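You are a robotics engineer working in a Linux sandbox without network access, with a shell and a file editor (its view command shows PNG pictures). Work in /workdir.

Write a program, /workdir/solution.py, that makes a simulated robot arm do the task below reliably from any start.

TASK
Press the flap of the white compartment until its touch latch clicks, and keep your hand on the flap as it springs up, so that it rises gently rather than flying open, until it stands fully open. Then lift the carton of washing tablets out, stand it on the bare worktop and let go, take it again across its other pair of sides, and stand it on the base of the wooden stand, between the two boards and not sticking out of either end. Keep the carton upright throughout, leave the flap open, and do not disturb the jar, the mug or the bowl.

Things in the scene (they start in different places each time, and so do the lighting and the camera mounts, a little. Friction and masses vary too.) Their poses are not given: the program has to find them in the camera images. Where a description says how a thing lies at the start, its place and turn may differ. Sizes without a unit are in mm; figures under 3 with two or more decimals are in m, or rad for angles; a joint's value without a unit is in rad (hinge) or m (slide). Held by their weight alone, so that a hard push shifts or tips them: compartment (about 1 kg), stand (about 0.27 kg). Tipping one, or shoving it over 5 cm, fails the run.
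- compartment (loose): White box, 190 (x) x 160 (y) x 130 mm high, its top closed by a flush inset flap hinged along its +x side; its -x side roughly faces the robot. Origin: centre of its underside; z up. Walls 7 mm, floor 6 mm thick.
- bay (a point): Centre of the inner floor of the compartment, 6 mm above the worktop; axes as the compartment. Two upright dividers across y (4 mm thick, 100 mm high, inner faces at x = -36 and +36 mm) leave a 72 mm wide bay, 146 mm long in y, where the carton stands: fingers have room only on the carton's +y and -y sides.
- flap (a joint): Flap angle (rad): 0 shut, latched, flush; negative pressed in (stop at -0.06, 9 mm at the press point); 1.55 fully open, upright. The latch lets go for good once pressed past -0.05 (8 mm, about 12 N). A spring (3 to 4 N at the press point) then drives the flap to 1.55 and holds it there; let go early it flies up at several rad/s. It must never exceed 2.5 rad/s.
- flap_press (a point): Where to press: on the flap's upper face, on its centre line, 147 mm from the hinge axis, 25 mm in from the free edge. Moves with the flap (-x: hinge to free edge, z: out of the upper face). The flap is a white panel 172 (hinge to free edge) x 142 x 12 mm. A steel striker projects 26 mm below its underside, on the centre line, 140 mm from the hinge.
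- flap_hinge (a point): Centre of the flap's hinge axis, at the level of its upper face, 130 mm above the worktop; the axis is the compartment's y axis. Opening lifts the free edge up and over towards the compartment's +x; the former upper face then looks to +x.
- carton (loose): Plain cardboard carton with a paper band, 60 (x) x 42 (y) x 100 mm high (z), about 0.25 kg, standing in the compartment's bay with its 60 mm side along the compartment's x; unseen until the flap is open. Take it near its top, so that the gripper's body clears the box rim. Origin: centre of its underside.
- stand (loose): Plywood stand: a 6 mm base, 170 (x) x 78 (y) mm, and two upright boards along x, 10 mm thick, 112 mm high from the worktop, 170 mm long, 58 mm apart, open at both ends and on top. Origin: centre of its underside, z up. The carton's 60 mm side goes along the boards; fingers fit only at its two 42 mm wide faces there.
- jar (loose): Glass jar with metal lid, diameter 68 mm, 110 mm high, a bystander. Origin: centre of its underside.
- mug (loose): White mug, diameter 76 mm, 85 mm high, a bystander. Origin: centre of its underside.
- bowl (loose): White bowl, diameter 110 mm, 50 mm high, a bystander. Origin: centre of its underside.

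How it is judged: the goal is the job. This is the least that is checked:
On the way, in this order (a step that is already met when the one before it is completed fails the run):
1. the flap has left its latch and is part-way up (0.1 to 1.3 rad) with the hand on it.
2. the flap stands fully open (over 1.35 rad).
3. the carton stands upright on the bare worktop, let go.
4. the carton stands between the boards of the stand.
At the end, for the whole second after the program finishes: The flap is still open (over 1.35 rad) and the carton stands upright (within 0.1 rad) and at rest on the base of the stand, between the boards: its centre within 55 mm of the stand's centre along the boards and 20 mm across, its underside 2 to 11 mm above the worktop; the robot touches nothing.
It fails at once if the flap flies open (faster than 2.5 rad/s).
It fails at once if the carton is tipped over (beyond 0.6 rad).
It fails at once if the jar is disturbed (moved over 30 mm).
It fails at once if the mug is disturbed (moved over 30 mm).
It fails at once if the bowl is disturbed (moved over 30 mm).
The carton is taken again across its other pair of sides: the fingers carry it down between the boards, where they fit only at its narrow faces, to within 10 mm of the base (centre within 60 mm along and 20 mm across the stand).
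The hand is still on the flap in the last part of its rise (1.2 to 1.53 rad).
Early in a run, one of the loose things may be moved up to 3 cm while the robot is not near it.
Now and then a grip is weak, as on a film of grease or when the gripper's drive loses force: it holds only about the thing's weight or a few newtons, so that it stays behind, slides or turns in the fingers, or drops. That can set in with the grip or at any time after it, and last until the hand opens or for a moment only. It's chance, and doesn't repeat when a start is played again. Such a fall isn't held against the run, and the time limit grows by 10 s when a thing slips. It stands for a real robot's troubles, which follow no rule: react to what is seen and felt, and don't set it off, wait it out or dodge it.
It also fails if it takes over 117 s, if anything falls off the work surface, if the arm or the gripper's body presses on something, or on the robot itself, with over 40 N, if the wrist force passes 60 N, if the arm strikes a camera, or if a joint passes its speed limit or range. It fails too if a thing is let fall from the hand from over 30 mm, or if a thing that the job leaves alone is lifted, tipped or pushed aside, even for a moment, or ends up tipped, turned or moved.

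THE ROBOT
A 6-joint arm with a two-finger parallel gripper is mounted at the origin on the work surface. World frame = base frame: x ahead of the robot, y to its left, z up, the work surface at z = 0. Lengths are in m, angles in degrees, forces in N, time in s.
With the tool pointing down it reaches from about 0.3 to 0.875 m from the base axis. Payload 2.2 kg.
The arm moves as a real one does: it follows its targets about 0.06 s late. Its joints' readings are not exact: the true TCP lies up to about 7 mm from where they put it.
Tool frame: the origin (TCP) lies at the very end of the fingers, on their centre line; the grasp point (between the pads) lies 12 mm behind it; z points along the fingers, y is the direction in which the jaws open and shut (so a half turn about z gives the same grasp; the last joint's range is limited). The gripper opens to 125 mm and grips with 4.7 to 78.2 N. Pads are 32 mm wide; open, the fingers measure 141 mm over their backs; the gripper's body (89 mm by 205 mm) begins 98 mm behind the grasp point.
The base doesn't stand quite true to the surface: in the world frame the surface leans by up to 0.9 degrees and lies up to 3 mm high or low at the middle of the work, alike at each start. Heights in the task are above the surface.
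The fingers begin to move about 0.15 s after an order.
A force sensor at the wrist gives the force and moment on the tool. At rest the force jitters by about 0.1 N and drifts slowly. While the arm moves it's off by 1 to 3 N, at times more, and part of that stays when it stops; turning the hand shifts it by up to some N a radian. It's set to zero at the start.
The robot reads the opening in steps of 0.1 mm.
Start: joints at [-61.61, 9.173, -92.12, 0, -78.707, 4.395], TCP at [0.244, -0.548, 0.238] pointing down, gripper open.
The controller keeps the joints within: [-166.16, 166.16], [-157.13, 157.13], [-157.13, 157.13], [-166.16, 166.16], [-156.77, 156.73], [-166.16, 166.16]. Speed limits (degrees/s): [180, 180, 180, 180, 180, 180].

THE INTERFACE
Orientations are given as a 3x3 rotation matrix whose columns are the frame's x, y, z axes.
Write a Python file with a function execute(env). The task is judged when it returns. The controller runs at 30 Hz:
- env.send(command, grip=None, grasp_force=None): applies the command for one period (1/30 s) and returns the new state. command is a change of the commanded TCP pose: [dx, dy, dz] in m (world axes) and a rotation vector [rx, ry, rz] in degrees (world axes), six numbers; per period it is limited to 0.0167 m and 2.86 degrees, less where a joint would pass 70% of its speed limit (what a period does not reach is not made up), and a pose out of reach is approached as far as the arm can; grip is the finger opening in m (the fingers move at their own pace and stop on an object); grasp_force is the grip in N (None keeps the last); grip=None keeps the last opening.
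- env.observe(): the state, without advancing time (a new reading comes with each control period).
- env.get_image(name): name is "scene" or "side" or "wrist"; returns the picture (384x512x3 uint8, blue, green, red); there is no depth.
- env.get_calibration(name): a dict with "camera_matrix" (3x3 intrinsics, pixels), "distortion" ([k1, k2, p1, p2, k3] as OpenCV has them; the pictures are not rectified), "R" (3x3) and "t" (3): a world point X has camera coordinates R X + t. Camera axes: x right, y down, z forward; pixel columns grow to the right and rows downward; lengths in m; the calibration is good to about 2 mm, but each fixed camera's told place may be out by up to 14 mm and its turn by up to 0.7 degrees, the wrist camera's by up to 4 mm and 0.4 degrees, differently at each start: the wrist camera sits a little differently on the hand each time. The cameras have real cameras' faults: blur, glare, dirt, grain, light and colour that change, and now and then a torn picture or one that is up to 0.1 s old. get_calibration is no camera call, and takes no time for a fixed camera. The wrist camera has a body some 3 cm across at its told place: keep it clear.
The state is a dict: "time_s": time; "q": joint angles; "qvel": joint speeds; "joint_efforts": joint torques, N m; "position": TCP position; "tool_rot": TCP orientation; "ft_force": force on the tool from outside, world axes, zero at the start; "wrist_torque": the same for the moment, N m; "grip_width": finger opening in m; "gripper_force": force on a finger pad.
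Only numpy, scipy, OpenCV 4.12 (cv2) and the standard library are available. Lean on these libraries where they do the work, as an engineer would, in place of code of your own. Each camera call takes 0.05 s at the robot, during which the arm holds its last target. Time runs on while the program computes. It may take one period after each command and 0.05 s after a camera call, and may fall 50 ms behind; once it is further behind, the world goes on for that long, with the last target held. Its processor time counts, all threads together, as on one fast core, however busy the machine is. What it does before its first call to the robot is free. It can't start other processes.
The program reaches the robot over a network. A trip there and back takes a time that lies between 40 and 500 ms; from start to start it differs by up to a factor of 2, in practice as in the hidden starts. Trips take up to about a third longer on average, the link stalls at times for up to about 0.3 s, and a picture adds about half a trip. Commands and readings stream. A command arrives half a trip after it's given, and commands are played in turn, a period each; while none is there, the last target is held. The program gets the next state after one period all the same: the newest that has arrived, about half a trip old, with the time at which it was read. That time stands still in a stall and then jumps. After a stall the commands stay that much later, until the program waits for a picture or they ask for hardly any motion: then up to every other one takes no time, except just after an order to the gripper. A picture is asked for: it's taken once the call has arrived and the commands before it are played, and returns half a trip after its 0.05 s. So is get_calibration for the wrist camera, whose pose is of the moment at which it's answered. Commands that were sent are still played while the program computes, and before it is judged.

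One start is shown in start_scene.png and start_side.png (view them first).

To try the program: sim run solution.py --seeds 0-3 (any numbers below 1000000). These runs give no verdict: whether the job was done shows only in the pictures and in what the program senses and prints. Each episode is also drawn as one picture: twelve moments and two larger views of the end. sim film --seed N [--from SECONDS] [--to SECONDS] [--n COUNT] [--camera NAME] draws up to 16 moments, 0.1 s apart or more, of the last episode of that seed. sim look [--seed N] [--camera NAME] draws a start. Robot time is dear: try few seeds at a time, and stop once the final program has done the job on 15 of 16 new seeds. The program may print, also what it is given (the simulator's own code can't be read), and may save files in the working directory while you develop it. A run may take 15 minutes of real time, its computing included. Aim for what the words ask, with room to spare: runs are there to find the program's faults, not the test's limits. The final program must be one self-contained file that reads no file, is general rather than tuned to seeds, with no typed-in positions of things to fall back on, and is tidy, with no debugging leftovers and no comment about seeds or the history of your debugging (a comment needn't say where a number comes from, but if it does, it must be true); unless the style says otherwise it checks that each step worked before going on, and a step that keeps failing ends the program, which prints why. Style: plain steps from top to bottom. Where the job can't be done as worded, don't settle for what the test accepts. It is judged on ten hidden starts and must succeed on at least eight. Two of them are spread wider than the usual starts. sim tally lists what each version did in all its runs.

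View /workdir/start_scene.png

View /workdir/start_side.png

```bash
cd /workdir; ls -la; sim --help; nproc; python3 -V
```

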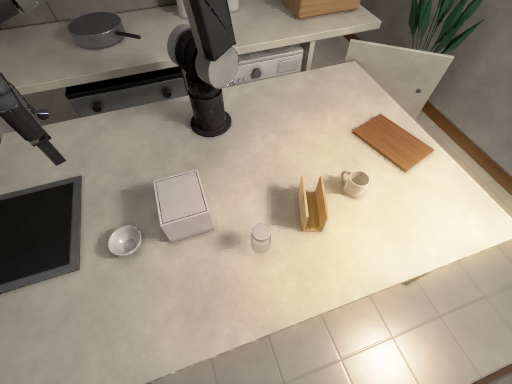

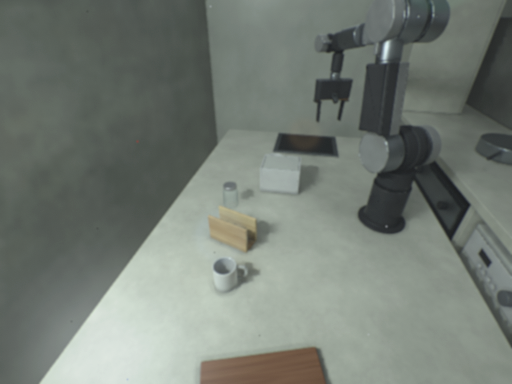

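```text
total 408
drwxr-xr-x  3 agent agent   4096 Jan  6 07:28 .
drwxr-xr-x 23 root  root    4096 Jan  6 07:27 ..
drwxr-xr-x  2 agent agent   4096 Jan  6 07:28 pics
-rw-r--r--  1 agent agent 204753 Jan  1  1970 start_scene.png
-rw-r--r--  1 agent agent 198394 Jan  1  1970 start_side.png
usage: sim [-h] {run,look,film,tally} ...

positional arguments:
  {run,look,film,tally}

options:
  -h, --help            show this help message and exit
4
Python 3.13.15
```

```bash
cd /workdir; ls pics; for c in run look film tally; do sim $c --help; done; sim tally; python3 -c "import cv2,scipy,numpy;print(cv2.__version__,scipy.__version__,numpy.__version__)"; python3 -c "import matplotlib"
```

```text
usage: sim run [-h] [--seeds SEEDS] [--film] program

positional arguments:
  program

options:
  -h, --help     show this help message and exit
  --seeds SEEDS
  --film
usage: sim look [-h] [--seed SEED] [--camera CAMERA]

options:
  -h, --help       show this help message and exit
  --seed SEED
  --camera CAMERA
usage: sim film [-h] [--seed SEED] [--from START] [--to STOP] [--n N]
                [--camera CAMERA]

options:
  -h, --help       show this help message and exit
  --seed SEED
  --from START
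  --to STOP
  --n N
  --camera CAMERA
usage: sim tally [-h] [program]

positional arguments:
  program

options:
  -h, --help  show this help message and exit
no runs yet
4.12.0 1.16.1 2.3.5
Traceback (most recent call last):
  File "<string>", line 1, in <module>
    import matplotlib
ModuleNotFoundError: No module named 'matplotlib'
```

```bash
cd /workdir; for s in 0 1 2 3 4 5; do sim look --seed $s; done; sim look --seed 0 --camera wrist; ls pics
```

```text
picture: /workdir/pics/look_1.png
picture: /workdir/pics/look_2.png
picture: /workdir/pics/look_3.png
picture: /workdir/pics/look_4.png
picture: /workdir/pics/look_5.png
picture: /workdir/pics/look_6.png
picture: /workdir/pics/look_7.png
look_1.png
look_2.png
look_3.png
look_4.png
look_5.png
look_6.png
look_7.png
```

```bash
cd /workdir; python3 -c "
import cv2,numpy as np
I=[cv2.imread(f'pics/look_{i}.png') for i in range(1,8)]
print([i.shape for i in I])
cv2.imwrite('m.png',np.vstack([np.hstack(I[0:3]),np.hstack(I[3:6])]))"
```

View /workdir/m.png

View /workdir/pics/look_7.png

```text
[(384, 512, 3), (384, 512, 3), (384, 512, 3), (384, 512, 3), (384, 512, 3), (384, 512, 3), (384, 512, 3)]
```

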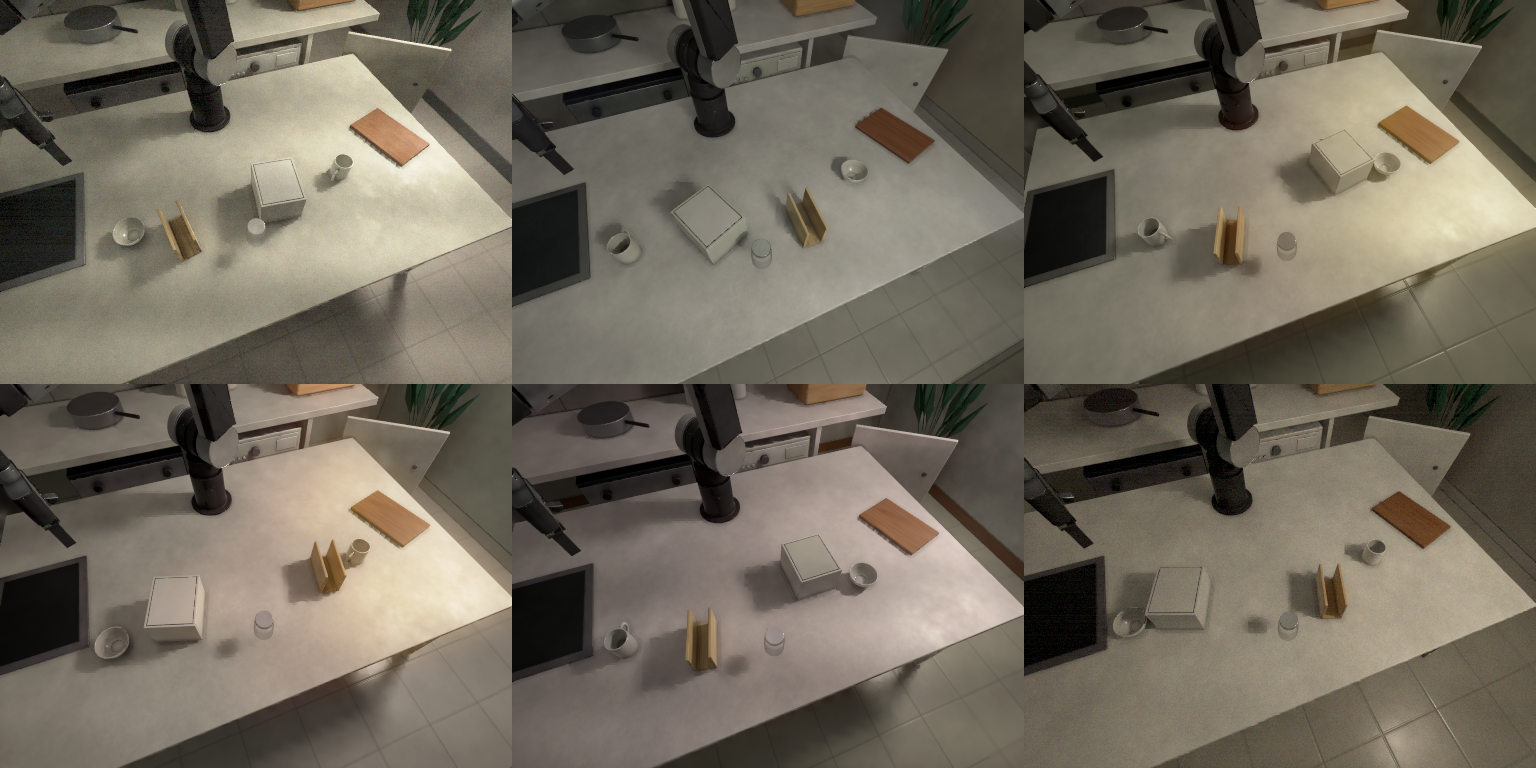

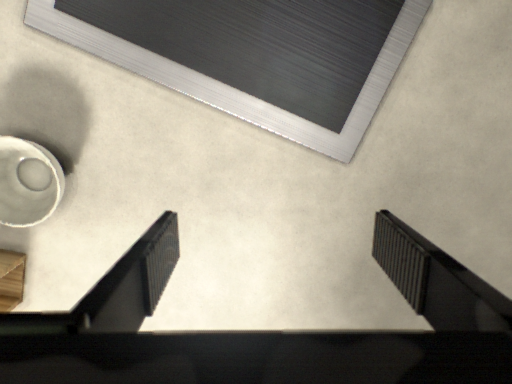

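```bash
mkdir -p /workdir/dev/data; cd /workdir; cat > dev/probe0.py <<'E'
import numpy as np, cv2, pickle, time
np.set_printoptions(precision=4,suppress=True)
def execute(env):
    s=env.observe(); print(s)
    for n in ['scene','side','wrist']:
        c=env.get_calibration(n); print(n,c, 'pos',-np.array(c['R']).T@np.array(c['t']), env.observe()['time_s'])
    R=np.array(s['tool_rot']);p=np.array(s['position'])
    print('cam in tool',R.T@np.array(c['R']).T, R.T@(-np.array(c['R']).T@np.array(c['t'])-p))
    for i in range(40):
        s=env.send([0,0,0.003 if i<15 else 0,0,0,0]); print(i,round(s['time_s'],3),s['position'],s['ft_force'])
E
sim run dev/probe0.py --seeds 0
```

```text
seed 0: ran (3.0 s)
  peaks (forces smoothed over 0.04 s; joint_speed as a share of its limit): {'wrist_N': 1.96, 'joint_speed': 0.06}
  printed:
    {'time_s': 0.0, 'q': array([-61.6116,   9.1747, -92.7093,   0.1381, -78.7135,   4.3944]), 'qvel': array([ 0.0528,  0.0028, -0.1291, -0.0373, -0.0873,  0.0068]), 'joint_efforts': array([  0.2367, -44.5164,  30.1234,  -1.8117,  -0.1267,   0.0025]), 'position': array([ 0.2423, -0.5431,  0.2329]), 'tool_rot': array([[ 0.4062, -0.9138, -0.0029],
           [-0.9137, -0.4062,  0.0103],
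           [-0.0106, -0.0016, -0.9999]]), 'ft_force': array([0., 0., 0.]), 'wrist_torque': array([-0.0001, -0.0011,  0.0007]), 'gripper_force': 0.0, 'grip_width': 0.12500799999999998}
    scene {'camera_matrix': array([[265.7422,   0.    , 255.5   ],
           [  0.    , 265.7422, 191.5   ],
           [  0.    ,   0.    ,   1.    ]]), 'distortion': array([ 0.001 , -0.0002,  0.    ,  0.    ,  0.    ]), 'R': array([[ 0.3436,  0.9391, -0.0037],
           [ 0.7968, -0.2936, -0.5281],
           [-0.4971,  0.1785, -0.8492]]), 't': array([-0.2265, -0.3489,  1.3148])} pos [ 1.0094 -0.1244  0.9314] 0.0
    side {'camera_matrix': array([[265.8286,   0.    , 259.6143],
           [  0.    , 265.8286, 192.6429],
           [  0.    ,   0.    ,   1.    ]]), 'distortion': array([-0.0238,  0.    ,  0.    ,  0.    ,  0.    ]), 'R': array([[-0.9849, -0.1723,  0.0195],
           [-0.1108,  0.5394, -0.8347],
           [ 0.1333, -0.8242, -0.5503]]), 't': array([0.5368, 0.114 , 1.153 ])} pos [0.3876 0.9813 0.7192] 0.0
    wrist {'camera_matrix': array([[338.3467,   0.    , 255.18  ],
           [  0.    , 338.3467, 186.5933],
           [  0.    ,   0.    ,   1.    ]]), 'distortion': array([0.0232, 0.    , 0.    , 0.    , 0.    ]), 'R': array([[-0.9138, -0.4061, -0.0024],
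           [-0.3926,  0.8818,  0.2613],
           [-0.104 ,  0.2397, -0.9653]]), 't': array([0.0131, 0.5404, 0.5987])} pos [ 0.2864 -0.6147  0.4368] 0.1333
    cam in tool [[-0.0001 -0.968  -0.251 ]
     [ 1.      0.0001 -0.0008]
     [ 0.0008 -0.251   0.968 ]] [ 0.0812 -0.0115 -0.2048]
    0 0.167 [ 0.2423 -0.5431  0.2329] [0.0368 0.0137 0.0719]
    1 0.192 [ 0.2423 -0.5431  0.2329] [-0.0521  0.0247 -0.0875]
    2 0.225 [ 0.2423 -0.5431  0.2329] [-0.0418 -0.0178 -0.0971]
    3 0.25 [ 0.2423 -0.5431  0.2329] [-0.1527 -0.1234 -0.0364]
    4 0.267 [ 0.2423 -0.5431  0.2329] [-0.1034 -0.1028 -0.0758]
    5 0.308 [ 0.2423 -0.5431  0.2329] [-0.045  -0.0764 -0.0523]
    6 0.342 [ 0.2423 -0.5431  0.2329] [-0.1327 -0.025   0.0235]
    7 0.392 [ 0.2423 -0.5431  0.2329] [-0.1159 -0.1075 -0.063 ]
    8 0.425 [ 0.2422 -0.5428  0.233 ] [-0.1226 -0.5864 -1.1691]
    9 0.467 [ 0.2421 -0.5426  0.2344] [-0.6171  0.926  -1.2346]
    10 0.483 [ 0.2422 -0.543   0.2353] [-0.1121 -0.0943 -1.1647]
    11 0.517 [ 0.2425 -0.5436  0.2376] [ 0.0674 -0.0926 -1.5247]
    12 0.567 [ 0.2426 -0.5442  0.2424] [-0.2061  0.8224 -2.1307]
    13 0.6 [ 0.2429 -0.5451  0.2467] [-0.7361  0.1497 -0.6799]
    14 0.633 [ 0.2433 -0.5461  0.2512] [-0.3926  0.319  -0.1193]
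    15 0.667 [ 0.2437 -0.547   0.2554] [-0.0672  0.0092  0.8256]
    16 0.683 [ 0.2438 -0.5473  0.2574] [-0.6934 -0.0312  0.6275]
    17 0.717 [ 0.244  -0.5477  0.2609] [-0.4185 -0.4299  0.3273]
    18 0.733 [ 0.244  -0.5477  0.2626] [-0.4871 -0.3643  0.144 ]
    19 0.767 [ 0.244  -0.5478  0.2656] [-0.853  -0.2087  0.5032]
    20 0.842 [ 0.244  -0.5477  0.2722] [-0.1482 -0.1999 -0.1895]
    21 0.867 [ 0.244  -0.5478  0.2745] [-0.1959 -0.2463 -0.4995]
    22 0.9 [ 0.244  -0.5478  0.2775] [-0.3966 -0.2298 -0.4178]
    23 0.933 [ 0.244  -0.5479  0.2805] [-0.2495 -0.0278 -0.694 ]
    24 0.967 [ 0.2441 -0.5483  0.2833] [-0.7685  0.2958  0.6637]
    25 0.983 [ 0.2443 -0.5487  0.2845] [-0.4254 -0.1706  1.211 ]
    26 1.017 [ 0.2445 -0.5494  0.2858] [ 0.2639 -0.5385  2.0078]
    27 1.042 [ 0.2446 -0.5494  0.2858] [ 0.1913 -0.5011  1.7597]
    28 1.075 [ 0.2443 -0.5488  0.2849] [-0.1699  0.4466  0.0575]
    29 1.125 [ 0.244  -0.5483  0.2838] [-0.1869  0.261  -1.6464]
    30 1.15 [ 0.244  -0.5484  0.284 ] [-0.1639  0.1033 -1.0627]
    31 1.175 [ 0.2441 -0.5486  0.2845] [-0.2694 -0.1201 -0.2029]
    32 1.208 [ 0.2443 -0.5489  0.285 ] [0.1543 0.0777 0.6995]
    33 1.267 [ 0.2442 -0.5487  0.2847] [-0.0507  0.1424  0.0798]
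    34 1.275 [ 0.2442 -0.5486  0.2845] [-0.2111  0.0985 -0.0635]
    35 1.308 [ 0.244  -0.5484  0.284 ] [-0.4962  0.2369 -0.6956]
    36 1.342 [ 0.244  -0.5484  0.284 ] [-0.2219 -0.0276 -0.6319]
    37 1.375 [ 0.2441 -0.5484  0.2842] [-0.1394  0.2594 -0.1238]
    38 1.425 [ 0.2442 -0.5485  0.2844] [0.0294 0.0503 0.2118]
    39 1.467 [ 0.2441 -0.5484  0.2842] [-0.1552  0.0823 -0.0963]
seed 0 drawn, picture: /workdir/pics/film_1_0.png
1 run
```

```bash
cd /workdir; cat > dev/probe1.py <<'E'
import numpy as np, cv2, pickle, time, os
def execute(env):
    d={}
    t=[env.observe()['time_s']]
    for n in ['scene','side']:
        d[n]=(env.get_image(n),env.get_calibration(n)); t.append(env.send([0]*6)['time_s'])
    d['wrist']=(env.get_image('wrist'),env.get_calibration('wrist'))
    s=env.observe(); d['s']=s;c=d['wrist'][1]
    R=np.array(s['tool_rot']);p=np.array(s['position'])
    print(np.round(t,2),np.round(p,4),np.round(R.T@(-np.array(c['R']).T@np.array(c['t'])-p),4),c['camera_matrix'][0,0])
    k=len([f for f in os.listdir('/workdir/dev/data') if f.startswith('start')])
    pickle.dump(d,open('/workdir/dev/data/start_%d.pkl'%int(abs(d['scene'][1]['t'][0])*1e7),'wb'))
E
sim run dev/probe1.py --seeds 0-15 | grep -v -e peaks -e drawn -e printed; ls dev/data
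```

```text
seed 0: ran (2.77 s)
    [0.   0.27 0.71] [ 0.2423 -0.5431  0.2329] [ 0.0812 -0.0115 -0.2048] 338.34666666666664
seed 1: ran (2.43 s)
    [0.   0.24 0.58] [ 0.2423 -0.5431  0.2329] [ 0.0812 -0.0115 -0.2048] 338.34666666666664
seed 2: ran (3.04 s)
    [0.   0.36 0.86] [ 0.2423 -0.5431  0.2329] [ 0.0812 -0.0115 -0.2048] 338.34666666666664
seed 3: ran (2.53 s)
    [0.   0.27 0.65] [ 0.2423 -0.5431  0.2329] [ 0.0812 -0.0115 -0.2048] 338.34666666666664
seed 4: ran (2.76 s)
    [0.   0.31 0.71] [ 0.2423 -0.5431  0.2329] [ 0.0812 -0.0115 -0.2048] 338.34666666666664
seed 5: ran (2.86 s)
    [0.   0.48 0.88] [ 0.2423 -0.5431  0.2329] [ 0.0812 -0.0115 -0.2048] 338.34666666666664
seed 6: ran (3.25 s)
    [0.   0.41 0.9 ] [ 0.2423 -0.5431  0.2329] [ 0.0812 -0.0115 -0.2048] 338.34666666666664
seed 7: ran (2.32 s)
    [0.   0.22 0.52] [ 0.2423 -0.5431  0.2329] [ 0.0812 -0.0115 -0.2048] 338.34666666666664
seed 8: ran (2.9 s)
    [0.   0.35 0.8 ] [ 0.2423 -0.5431  0.2329] [ 0.0812 -0.0115 -0.2048] 338.34666666666664
seed 9: ran (2.39 s)
    [0.   0.23 0.55] [ 0.2423 -0.5431  0.2329] [ 0.0812 -0.0115 -0.2048] 338.34666666666664
seed 10: ran (2.52 s)
    [0.   0.27 0.58] [ 0.2423 -0.5431  0.2329] [ 0.0812 -0.0115 -0.2048] 338.34666666666664
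seed 11: ran (2.86 s)
    [0.   0.32 0.77] [ 0.2423 -0.5431  0.2329] [ 0.0812 -0.0115 -0.2048] 338.34666666666664
seed 12: ran (2.35 s)
    [0.   0.23 0.52] [ 0.2423 -0.5431  0.2329] [ 0.0812 -0.0115 -0.2048] 338.34666666666664
seed 13: ran (2.38 s)
    [0.   0.24 0.56] [ 0.2423 -0.5431  0.2329] [ 0.0812 -0.0115 -0.2048] 338.34666666666664
seed 14: ran (2.47 s)
    [0.   0.27 0.58] [ 0.2423 -0.5431  0.2329] [ 0.0812 -0.0115 -0.2048] 338.34666666666664
seed 15: ran (2.45 s)
    [0.   0.27 0.58] [ 0.2423 -0.5431  0.2329] [ 0.0812 -0.0115 -0.2048] 338.34666666666664
16 run
start_1958818.pkl
start_1964321.pkl
start_1972898.pkl
start_2143961.pkl
start_2168025.pkl
start_2238904.pkl
start_2241542.pkl
start_2265394.pkl
start_2318059.pkl
start_2402360.pkl
start_2453514.pkl
start_2481329.pkl
start_2493361.pkl
start_2590515.pkl
start_2621915.pkl
start_2636267.pkl
```

```bash
cd /workdir/dev/data; i=0; for f in $(ls -tr start_*); do mv $f s$i.pkl; i=$((i+1)); done; cd ..; cat > rect.py <<'E'
import pickle,cv2,numpy as np
def rect(img,c,z,res=0.003):
    xs=np.arange(0.15,0.95,res);ys=np.arange(-0.6,0.6,res)
    X,Y=np.meshgrid(xs,ys,indexing='ij')
    P=np.stack([X,Y,np.full_like(X,z)],-1).reshape(-1,3)
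    uv=cv2.projectPoints(P,cv2.Rodrigues(np.array(c['R']))[0],np.array(c['t']),np.array(c['camera_matrix']),np.array(c['distortion']))[0].reshape(*X.shape,2).astype('f4')
    return cv2.remap(img,uv[...,0],uv[...,1],cv2.INTER_CUBIC)
for n in ['scene','side']:
    T=[]
    for i in range(16):
        d=pickle.load(open(f'data/s{i}.pkl','rb')); T.append(rect(*d[n],0.0 if n=='scene' else 0.05))
    cv2.imwrite(f'../m_{n}.png',np.vstack([np.hstack(T[i:i+4]) for i in range(0,16,4)]))
E
python3 rect.py
```

View /workdir/m_scene.png

View /workdir/m_side.png

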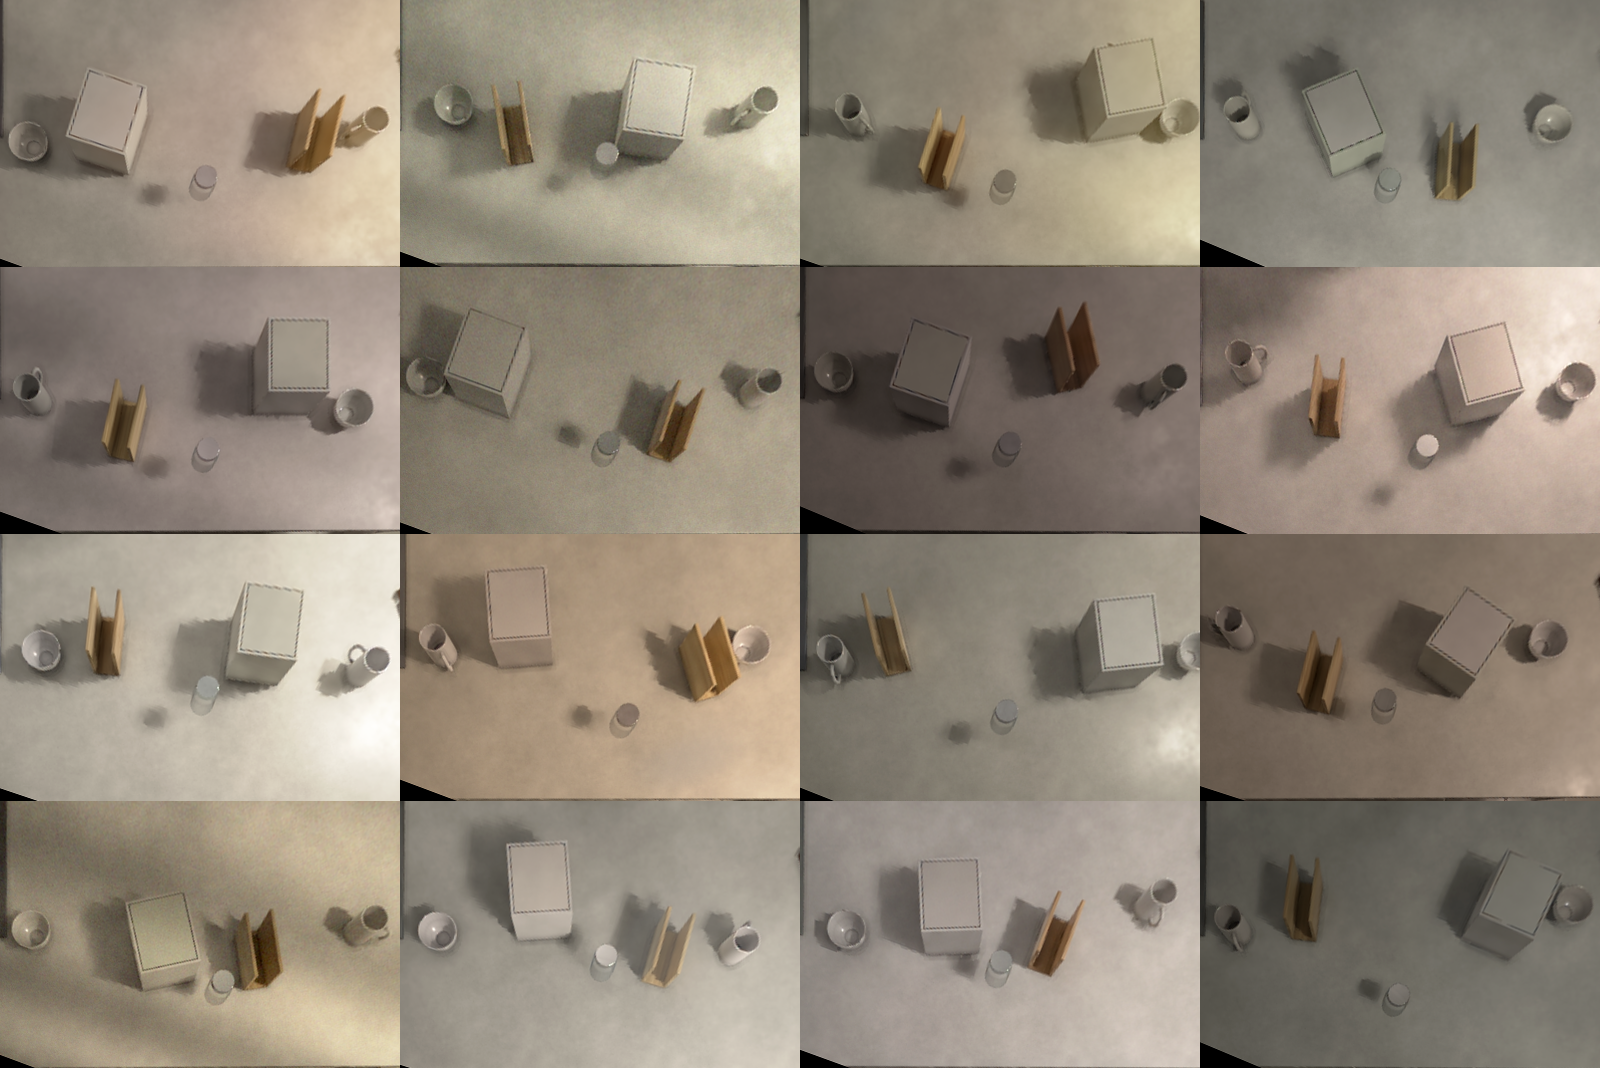

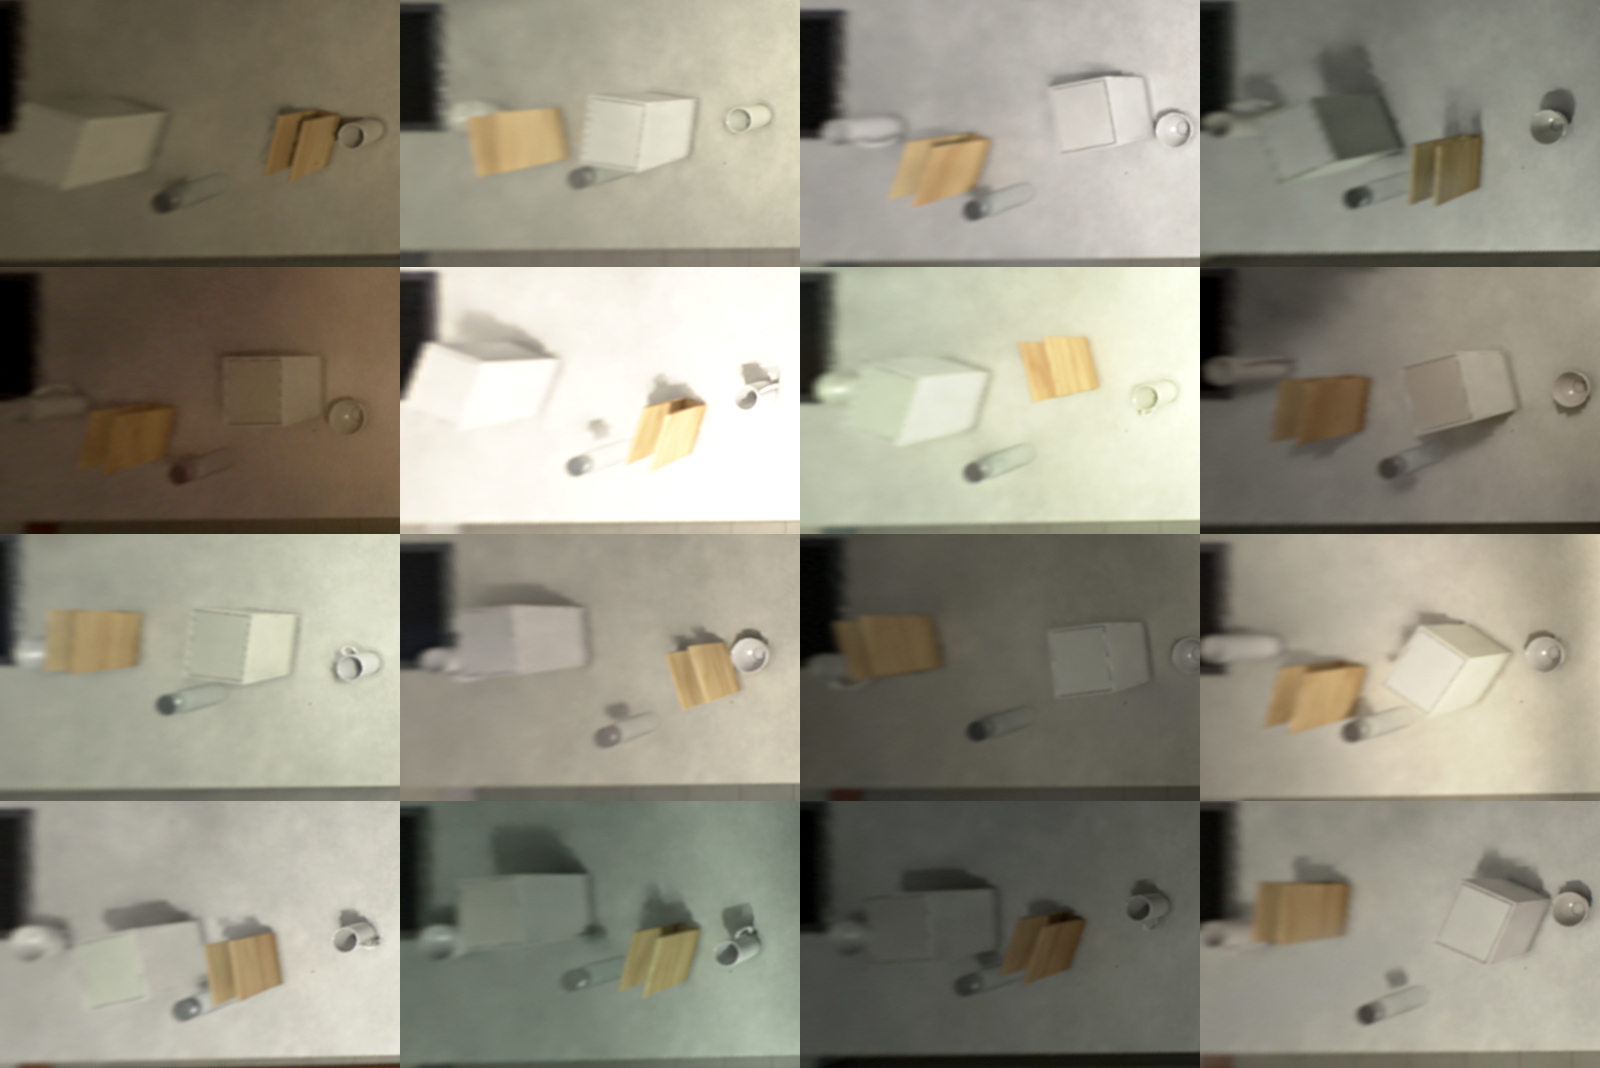

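```bash
cd /workdir/dev; cat > vis.py <<'E'
import numpy as np, cv2
from scipy.spatial.transform import Rotation
from scipy.optimize import least_squares
from scipy.ndimage import map_coordinates

def rot(axis, deg):
    return Rotation.from_euler(axis, deg, degrees=True).as_matrix()

class View:
    def __init__(self, image, calibration):
        self.image = image
        self.K = np.array(calibration["camera_matrix"], float)
        self.distortion = np.array(calibration["distortion"], float)
        self.R = np.array(calibration["R"], float)
        self.t = np.array(calibration["t"], float)
        self.eye = -self.R.T @ self.t
    def project(self, points):
        c = points @ self.R.T + self.t
        n = c[..., :2] / np.maximum(c[..., 2:], 1e-3)
        r2 = np.minimum((n ** 2).sum(-1, keepdims=True), 2.0)
        n = n * (1 + r2 * (self.distortion[0] + r2 * self.distortion[1]))
        return n * self.K[[0, 1], [0, 1]] + self.K[:2, 2]
    def plan(self, picture, z, xs, ys):
        X, Y = np.meshgrid(xs, ys, indexing="ij")
        uv = self.project(np.dstack([X, Y, np.full_like(X, z)])).astype(np.float32)
        return cv2.remap(picture, uv[..., 0], uv[..., 1], cv2.INTER_LINEAR, borderMode=cv2.BORDER_REPLICATE)

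def rough_box(view):
    res=0.003
    xs=np.arange(0.15,0.95,res);ys=np.arange(-0.68,0.68,res)
    grey=np.log(cv2.GaussianBlur(view.image.astype('f4').mean(2),(0,0),0.6)+8)
    ridge=np.minimum(cv2.morphologyEx(grey,cv2.MORPH_BLACKHAT,np.ones((5,5),np.uint8)),0.15)
    plan=cv2.GaussianBlur(view.plan(ridge,0.13,xs,ys),(0,0),0.8)
    best=(-1,)
    for yaw in range(-70,71,3):
        T=np.zeros((91,91),np.float32)
        c=np.array([[1,1],[1,-1],[-1,-1],[-1,1]])*[0.087,0.072]@rot('z',yaw)[:2,:2].T/res+45
        cv2.polylines(T,[np.round(c[:,::-1]*16).astype(np.int32)],True,1,1,cv2.LINE_8,4)
        T=cv2.GaussianBlur(T,(0,0),1.2)
        _,s,_,(j,i)=cv2.minMaxLoc(cv2.matchTemplate(plan,T,cv2.TM_CCOEFF_NORMED))
        if s>best[0]: best=(s,xs[i+45],ys[j+45],yaw)
    return best
def rough_stand(view):
    res=0.004
    xs=np.arange(0.25,0.9,res);ys=np.arange(-0.55,0.55,res)
    L=np.log(cv2.GaussianBlur(view.image.astype('f4'),(0,0),1)+8)
    warm=view.plan(L[...,2]-L[...,0],0.06,xs,ys)
    warm=cv2.morphologyEx(warm,cv2.MORPH_TOPHAT,np.ones((51,51),np.uint8))
    b=cv2.GaussianBlur(warm,(0,0),8)
    i,j=np.unravel_index(b.argmax(),b.shape)
    return b.max(),xs[i],ys[j]
if __name__=='__main__':
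    import pickle,time
    for i in range(16):
        v=View(*pickle.load(open(f'data/s{i}.pkl','rb'))['scene']);t=time.time()
        b=rough_box(v);s=rough_stand(v)
        print(i,np.round(b,3),round(np.degrees(np.arctan2(b[2],b[1]))),np.round(s,3),round(time.time()-t,2))
E
python3 vis.py
cat > probe2.py <<'E'
import sys,pickle
exec(open('/workdir/dev/vis.py').read().split("if __name__")[0])
np.set_printoptions(precision=4,suppress=True)
def down(yaw,tilt=0): return rot('z',yaw)@rot('y',-tilt)@np.diag([1.,-1,-1])
class A:
    def __init__(s,env):
        s.env=env; s.s=env.observe(); s.p=np.array([0.244,-0.548,0.238]); s.R=down(-66.0); s.log=[]
    def step(s,p,R,**k):
        s.s=s.env.send(list(p-s.p)+list(Rotation.from_matrix(R@s.R.T).as_rotvec(degrees=True)),**k); s.p=p;s.R=R
        s.log.append((p,R,s.s))
    def hold(s,n,**k):
        for i in range(n): s.step(s.p,s.R,**k)
    def move(s,p,R=None,v=0.25,w=45,**k):
        p=np.array(p,float);R=s.R if R is None else R;p0,R0=s.p,s.R;rv=Rotation.from_matrix(R@R0.T).as_rotvec()
        n=int(max(np.linalg.norm(p-p0)/v,np.degrees(np.linalg.norm(rv))/w,0.25)*30*1.57)+1
        for i in range(1,n+1):
            a=(1-np.cos(np.pi*i/n))/2; s.step(p0+a*(p-p0),Rotation.from_rotvec(rv*a).as_matrix()@R0,**k)
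def execute(env):
    a=A(env);D=[]
    v=View(env.get_image('scene'),env.get_calibration('scene'))
    _,bx,by,yaw=rough_box(v);_,sx,sy=rough_stand(v)
    def look(name):
        a.hold(12);im=env.get_image('wrist');c=env.get_calibration('wrist');a.hold(1);s=a.s
        R=s['tool_rot'];p=s['position']
        print(name,round(s['time_s'],1),'err',(p-a.p)*1000,Rotation.from_matrix(R@a.R.T).as_rotvec(degrees=True),R.T@(-c['R'].T@c['t']-p),s['ft_force'],s['q'])
        D.append((name,im,c,s))
    a.move(a.p+[0,0,0.06]);look('start')
    B=np.array([bx,by,0]);Rb=rot('z',yaw)
    a.move([sx-0.03,sy,0.26],down(0));look('stand')
    a.move([sx,sy+0.03,0.2],down(-90));look('stand')
    a.move(B+Rb@[-0.06,0,0.28],down(yaw),grip=0,grasp_force=40);look('box')
    a.move(B+Rb@[-0.061,0,0.17],down(yaw));look('box')
    a.move(B+Rb@[-0.061,0,0.15]);a.hold(20)
    f0=a.s['ft_force'][2];k=len(a.log)
    while a.s['ft_force'][2]-f0<18 and a.p[2]>0.105: a.step(a.p-[0,0,0.00015],a.R)
    a.hold(15)
    for p,R,s in a.log[k::3]: print(round(s['time_s'],2),round(p[2]*1000,1),round(s['position'][2]*1000,1),s['ft_force'].round(1))
    look('pressed');k=len(a.log)
    for ph in np.linspace(0,1.6,150):
        r=0.131-0.015*ph/1.6
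        a.step(B+Rb@([0.086+0.016-(r+0.032)*np.cos(ph),0,0.13+(r+0.032)*np.sin(ph)]),a.R)
    a.hold(10)
    for p,R,s in a.log[k::5]: print(round(s['time_s'],2),(Rb.T@(p-B)*1000).round(1),(Rb.T@(s['position']-B)*1000).round(1),(Rb.T@s['ft_force']).round(1))
    look('open')
    a.move(a.p+Rb@[0.02,0,0]);a.move(a.p+[0,0,0.06]);
    a.move(B+Rb@[-0.07,0,0.34],grip=0.09);look('in0')
    a.move(B+Rb@[-0.07,0,0.25]);look('in1')
    a.move(B+Rb@[-0.03,0,0.17],down(yaw,20));look('in2')
    pickle.dump((D,a.log,(bx,by,yaw)),open('/workdir/dev/data/p2_%d.pkl'%(by*1000),'wb'))
E
cd ..; sim run dev/probe2.py --seeds 1
```

```text
0 [  0.704   0.558  -0.26  -19.   ] -25 [0.528 0.602 0.322] 0.33
1 [  0.618   0.522   0.136 -10.   ] 15 [ 0.375  0.578 -0.25 ] 0.32
2 [ 0.549  0.471  0.319 11.   ] 34 [ 0.549  0.646 -0.178] 0.33
3 [ 0.676  0.564 -0.167 23.   ] -16 [0.356 0.682 0.154] 0.3
4 [ 0.697  0.498  0.241 -1.   ] 26 [ 0.415  0.658 -0.23 ] 0.31
5 [  0.594   0.486  -0.314 -19.   ] -33 [0.505 0.666 0.202] 0.31
6 [  0.804   0.516  -0.2   -19.   ] -21 [0.515 0.43  0.21 ] 0.31
7 [ 0.668  0.516  0.205 14.   ] 22 [ 0.417  0.594 -0.214] 0.33
8 [ 0.568  0.501  0.163 -7.   ] 18 [ 0.442  0.51  -0.278] 0.32
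9 [ 0.904  0.45  -0.227  5.   ] -27 [0.509 0.554 0.318] 0.3
10 [0.463 0.525 0.313 5.   ] 31 [ 0.325  0.518 -0.318] 0.34
11 [  0.726   0.522   0.166 -34.   ] 18 [ 0.475  0.614 -0.242] 0.33
12 [ 0.708  0.609 -0.116 11.   ] -11 [0.662 0.642 0.17 ] 0.36
13 [ 0.684  0.468 -0.173  5.   ] -20 [0.172 0.658 0.178] 0.33
14 [ 0.9    0.513 -0.146  2.   ] -16 [0.465 0.61  0.142] 0.33
15 [ 0.435  0.591  0.235 65.   ] 22 [ 0.429  0.51  -0.29 ] 0.3
seed 1: ran (42.41 s, 0.06 s of it while the program computed)
  peaks (forces smoothed over 0.04 s; joint_speed as a share of its limit): {'wrist_N': 24.95, 'joint_speed': 0.33}
  printed:
    start 1.6 err [-0.0351  0.0569  0.2371] [ 0.0272  0.0024 -0.0086] [ 0.0811 -0.0115 -0.2047] [0.0138 0.0717 0.028 ] [-61.613    7.9618 -87.109    0.0109 -84.9542   4.3946]
    stand 7.7 err [-0.0096 -0.2988  0.4876] [-0.0119  0.0086 -0.009 ] [ 0.0812 -0.0115 -0.2048] [0.1316 0.4683 0.0056] [ 17.2034  18.5194 -78.7471  -0.0089 -82.7453  17.2136]
    stand 11.8 err [ 0.0105 -0.1215  0.408 ] [ 0.0021  0.0072 -0.0111] [ 0.0812 -0.0115 -0.2048] [-0.1978 -0.0781  0.0675] [ 18.8163  25.1985 -76.6088   0.0044 -78.1988 108.8264]
    box 16.7 err [ 0.1037 -0.0677  0.4557] [ 0.0056 -0.0097  0.0055] [ 0.0812 -0.0115 -0.2048] [ 0.1019  0.8173 -0.0663] [-15.6796   0.2119 -97.1542   0.008  -82.6261 -38.6861]
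    box 18.3 err [-0.1868 -0.0676  0.3276] [ 0.0094  0.0254 -0.0056] [ 0.0812 -0.0115 -0.2048] [0.2289 0.7931 0.207 ] [ -15.75      3.7638 -105.4399    0.0023  -70.8233  -38.7451]
    19.39 149.8 150.1 [0.5 0.6 0.1]
    19.49 149.4 150.0 [ 0.2  0.8 -0.1]
    19.59 148.9 150.2 [ 0.2  0.7 -0. ]
    19.69 148.5 150.1 [0.1 0.7 0. ]
    19.79 148.0 150.2 [ 0.3  0.6 -0.1]
    19.88 147.6 150.1 [ 0.1  0.8 -0.1]
    19.98 147.1 150.0 [0.  0.8 0.2]
    20.09 146.7 149.4 [ 0.   0.9 -0.1]
    20.19 146.2 148.7 [-0.   1.   0.2]
    20.3 145.8 147.7 [-0.   0.8 -0.2]
    20.39 145.3 147.1 [0.2 0.8 0.1]
    20.49 144.9 146.6 [0.2 0.9 0. ]
    20.6 144.4 146.1 [0.  0.8 0. ]
    20.7 144.0 145.6 [0.2 0.8 0.3]
    20.77 143.5 145.3 [0.1 0.7 0.2]
    20.9 143.1 144.7 [0.1 0.5 0.1]
    20.99 142.6 144.3 [0.2 0.8 0.1]
    21.1 142.2 143.8 [0.1 0.7 0.2]
    21.2 141.7 143.3 [0.2 0.9 0.1]
    21.28 141.3 142.9 [0.2 0.8 0.1]
    21.4 140.8 142.4 [0.1 0.8 0.2]
    21.49 140.4 142.0 [0.  0.8 0.1]
    21.59 139.9 141.6 [0.2 0.9 0.3]
    21.69 139.5 141.1 [0.1 1.  0.4]
    21.8 139.0 140.6 [0.2 0.9 0.4]
    21.9 138.6 140.2 [0.1 0.9 0.3]
    21.97 138.1 139.9 [0.  0.9 0.2]
    22.07 137.7 139.4 [0.3 0.9 0.2]
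    22.2 137.2 138.8 [0.1 0.8 0.3]
    22.28 136.8 138.5 [0.2 0.8 0.3]
    22.39 136.3 138.0 [0.2 0.9 0.2]
    22.49 135.9 137.5 [0.1 0.8 0.4]
    22.57 135.4 137.2 [0.2 0.9 0.2]
    22.7 135.0 136.6 [0.  0.7 0.3]
    22.8 134.5 136.1 [0.1 1.  0.3]
    22.88 134.1 135.8 [0.2 1.  0.3]
    22.98 133.6 135.3 [0.2 0.9 0.4]
    23.09 133.2 134.8 [0.  1.1 0.1]
    23.18 132.7 134.4 [0.1 0.9 0.3]
    23.3 132.3 133.9 [0.2 1.  0.3]
    23.4 131.8 133.5 [0.1 0.8 0.3]
    23.49 131.4 133.0 [0.2 0.7 0.2]
    23.6 130.9 132.5 [0.1 0.9 0.3]
    23.7 130.5 132.1 [0.1 1.  0.1]
    23.78 130.0 131.7 [0.2 0.9 0.3]
    23.88 129.6 131.3 [0.2 1.  0.2]
    23.98 129.1 130.9 [0.3 0.9 0.2]
    24.1 128.7 130.3 [0.  0.8 0.2]
    24.19 128.2 129.9 [0.1 0.8 0.4]
    24.29 127.8 129.4 [0.2 0.8 0.3]
    24.4 127.3 129.0 [0.2 0.9 0.5]
    24.49 126.9 128.9 [-0.2  1.3  2.5]
    24.59 126.4 128.7 [-1.   1.5  3.8]
    24.67 126.0 128.3 [-0.9  1.6  3.9]
    24.8 125.5 127.4 [-1.   1.6  4.1]
    24.88 125.1 127.1 [-1.2  1.5  5. ]
    24.98 124.6 126.8 [-1.6  1.8  6.3]
    25.1 124.2 126.6 [-1.9  2.   7.7]
    25.19 123.7 126.4 [-2.2  2.2  9.2]
    25.3 123.3 126.1 [-2.5  2.4  9.5]
    25.39 122.8 125.7 [-2.7  2.4  9.6]
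    25.5 122.4 125.2 [-2.6  2.3  9.7]
    25.59 121.9 124.9 [-2.7  2.4  9.7]
    25.69 121.5 124.4 [-2.5  2.4  9.8]
    25.78 121.0 124.0 [-2.7  2.4 10. ]
    25.89 120.6 123.6 [-2.6  2.5 10.1]
    25.99 120.1 123.1 [-2.7  2.4 10.4]
    26.09 119.7 122.7 [-2.5  2.4 10.4]
    26.2 119.2 122.3 [-2.7  2.5 10.2]
    26.29 118.8 121.9 [-2.7  2.5 10.4]
    26.4 118.3 121.4 [-2.6  2.5 10.1]
    26.48 117.9 120.7 [-2.   2.2  7.8]
    26.57 117.4 120.3 [-2.3  2.3  9.4]
    26.69 117.0 120.2 [-3.1  2.7 11.7]
    26.8 116.5 120.1 [-3.6  2.9 13.6]
    26.8 116.1 120.1 [-3.6  2.9 13.6]
    27.0 115.6 119.9 [-4.2  3.4 16.3]
    27.1 115.2 119.9 [-4.4  3.5 16.2]
    27.18 114.7 119.8 [-5.   3.8 17.9]
    27.28 114.7 119.7 [-5.4  4.1 19.7]
    27.38 114.7 119.6 [-5.8  4.4 21.4]
    27.49 114.7 119.5 [-6.5  4.7 22.9]
    27.6 114.7 119.4 [-6.6  4.8 23.8]
    27.68 114.7 119.4 [-6.7  4.8 23.9]
    pressed 28.6 err [ 0.4176 -0.2815  4.6415] [-0.0154  0.0221  0.0608] [ 0.0812 -0.0115 -0.2048] [-6.5794  4.8534 23.8883] [ -15.7376    6.6655 -108.1139   -0.023   -65.2377  -38.7888]
    28.64 [-61.   0. 130.] [-60.7  -0.4 119.4] [-4.1  6.9 23.8]
    28.81 [-60.3   0.  138.7] [-60.7  -0.4 119.4] [-4.2  6.9 23.8]
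    28.98 [-59.1  -0.  147.4] [-60.5  -0.5 135.3] [0.2 2.3 7.5]
    29.15 [-57.4   0.  155.9] [-60.   -0.5 142.4] [2.3 2.  2.8]
    29.29 [-55.3  -0.  164.3] [-59.   -0.4 150.5] [1.5 1.9 2.8]
    29.49 [-52.7  -0.  172.6] [-56.8  -0.3 161.2] [0.5 1.4 2.8]
    29.66 [-49.8  -0.  180.7] [-54.5  -0.2 169.7] [0. 1. 3.]
    29.81 [-46.3   0.  188.5] [-52.1  -0.1 177.1] [-1.2  1.3  3.2]
    29.98 [-42.5  -0.  196.2] [-48.6  -0.1 185.2] [-1.   1.4  3.3]
    30.14 [-38.3  -0.  203.6] [-44.8  -0.2 193. ] [-0.7  1.8  3.5]
    30.29 [-33.7  -0.  210.8] [-40.8  -0.3 200.3] [-0.4  2.   4. ]
    30.48 [-28.8   0.  217.7] [-36.2  -0.3 207.8] [-0.1  1.7  3.7]
    30.63 [-23.5  -0.  224.3] [-31.6  -0.3 214.3] [-0.2  1.4  3.6]
    30.82 [-17.9   0.  230.6] [-26.   -0.3 221.7] [-0.4  1.2  3.6]
    30.98 [-11.9  -0.  236.5] [-20.5  -0.2 228.1] [0.1 1.  3.3]
    31.15 [ -5.7   0.  242.1] [-14.7  -0.2 234.1] [0.2 1.5 3.2]
    31.32 [  0.8   0.  247.3] [ -8.6  -0.2 239.9] [0.5 1.5 3.4]
    31.49 [  7.5   0.  252.2] [ -1.9  -0.1 245.5] [0.6 1.5 3.2]
    31.65 [ 14.5  -0.  256.7] [  4.4  -0.1 250.3] [0.7 1.2 3.1]
    31.8 [ 21.7  -0.  260.8] [ 10.6  -0.1 254.5] [0.8 1.3 3.2]
    31.98 [ 29.1   0.  264.4] [ 18.   -0.1 259. ] [1.1 1.5 3. ]
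    32.16 [ 36.6  -0.  267.7] [ 26.   -0.1 263.2] [1.2 1.2 2.7]
    32.33 [ 44.3  -0.  270.5] [ 33.5  -0.  266.7] [1.3 1.5 2.7]
    32.48 [ 52.1   0.  273. ] [ 40.4  -0.  269.4] [1.4 1.4 2.6]
    32.66 [ 60.   -0.  274.9] [ 48.9  -0.  272.3] [1.7 1.1 2.4]
    32.79 [ 67.9  -0.  276.5] [ 55.1  -0.  274. ] [1.7 1.4 2.5]
    32.98 [ 75.9  -0.  277.6] [ 63.8  -0.  276. ] [1.7 1.4 2.5]
    33.14 [ 83.9  -0.  278.3] [ 71.3  -0.  277.3] [1.7 1.2 1.8]
    33.33 [ 92.   -0.  278.6] [ 80.1  -0.  278.3] [2.  0.9 2.3]
    33.48 [100.   -0.  278.4] [ 87.3  -0.  278.7] [2.1 1.4 1.4]
    33.65 [106.3   0.  277.9] [ 94.2  -0.3 278.1] [0.4 0.7 0.1]
    33.83 [106.3   0.  277.9] [103.3  -0.5 278.2] [0.6 0.6 0.3]
    open 34.9 err [0.086  0.0749 0.834 ] [0.0022 0.0004 0.0114] [ 0.0812 -0.0115 -0.2048] [0.2108 0.5772 0.2839] [ -6.8159  18.7781 -76.4893   0.0021 -84.7332 -29.8275]
    in0 37.8 err [-0.0619  0.0056  0.1918] [ 0.0215  0.017  -0.0042] [ 0.0812 -0.0115 -0.2048] [0.1903 0.8743 0.1299] [-16.3535  -1.4336 -92.4783   0.0158 -88.9777 -39.3497]
    in1 39.3 err [ 0.0537 -0.1623  0.4459] [-0.002  -0.004  -0.0052] [ 0.0812 -0.0115 -0.2048] [0.0673 0.8313 0.271 ] [ -16.3551   -0.1414 -100.7067   -0.0008  -79.4303  -39.3497]
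    in2 40.9 err [ 0.4755 -0.5224  1.1954] [-0.036  -0.0589 -0.008 ] [ 0.0811 -0.0116 -0.2047] [-0.0353  0.6138  0.6311] [ -24.0687   -4.9553 -114.7227   17.2699  -57.4495  -54.7787]
seed 1 drawn, picture: /workdir/pics/film_18_1.png
1 run
```

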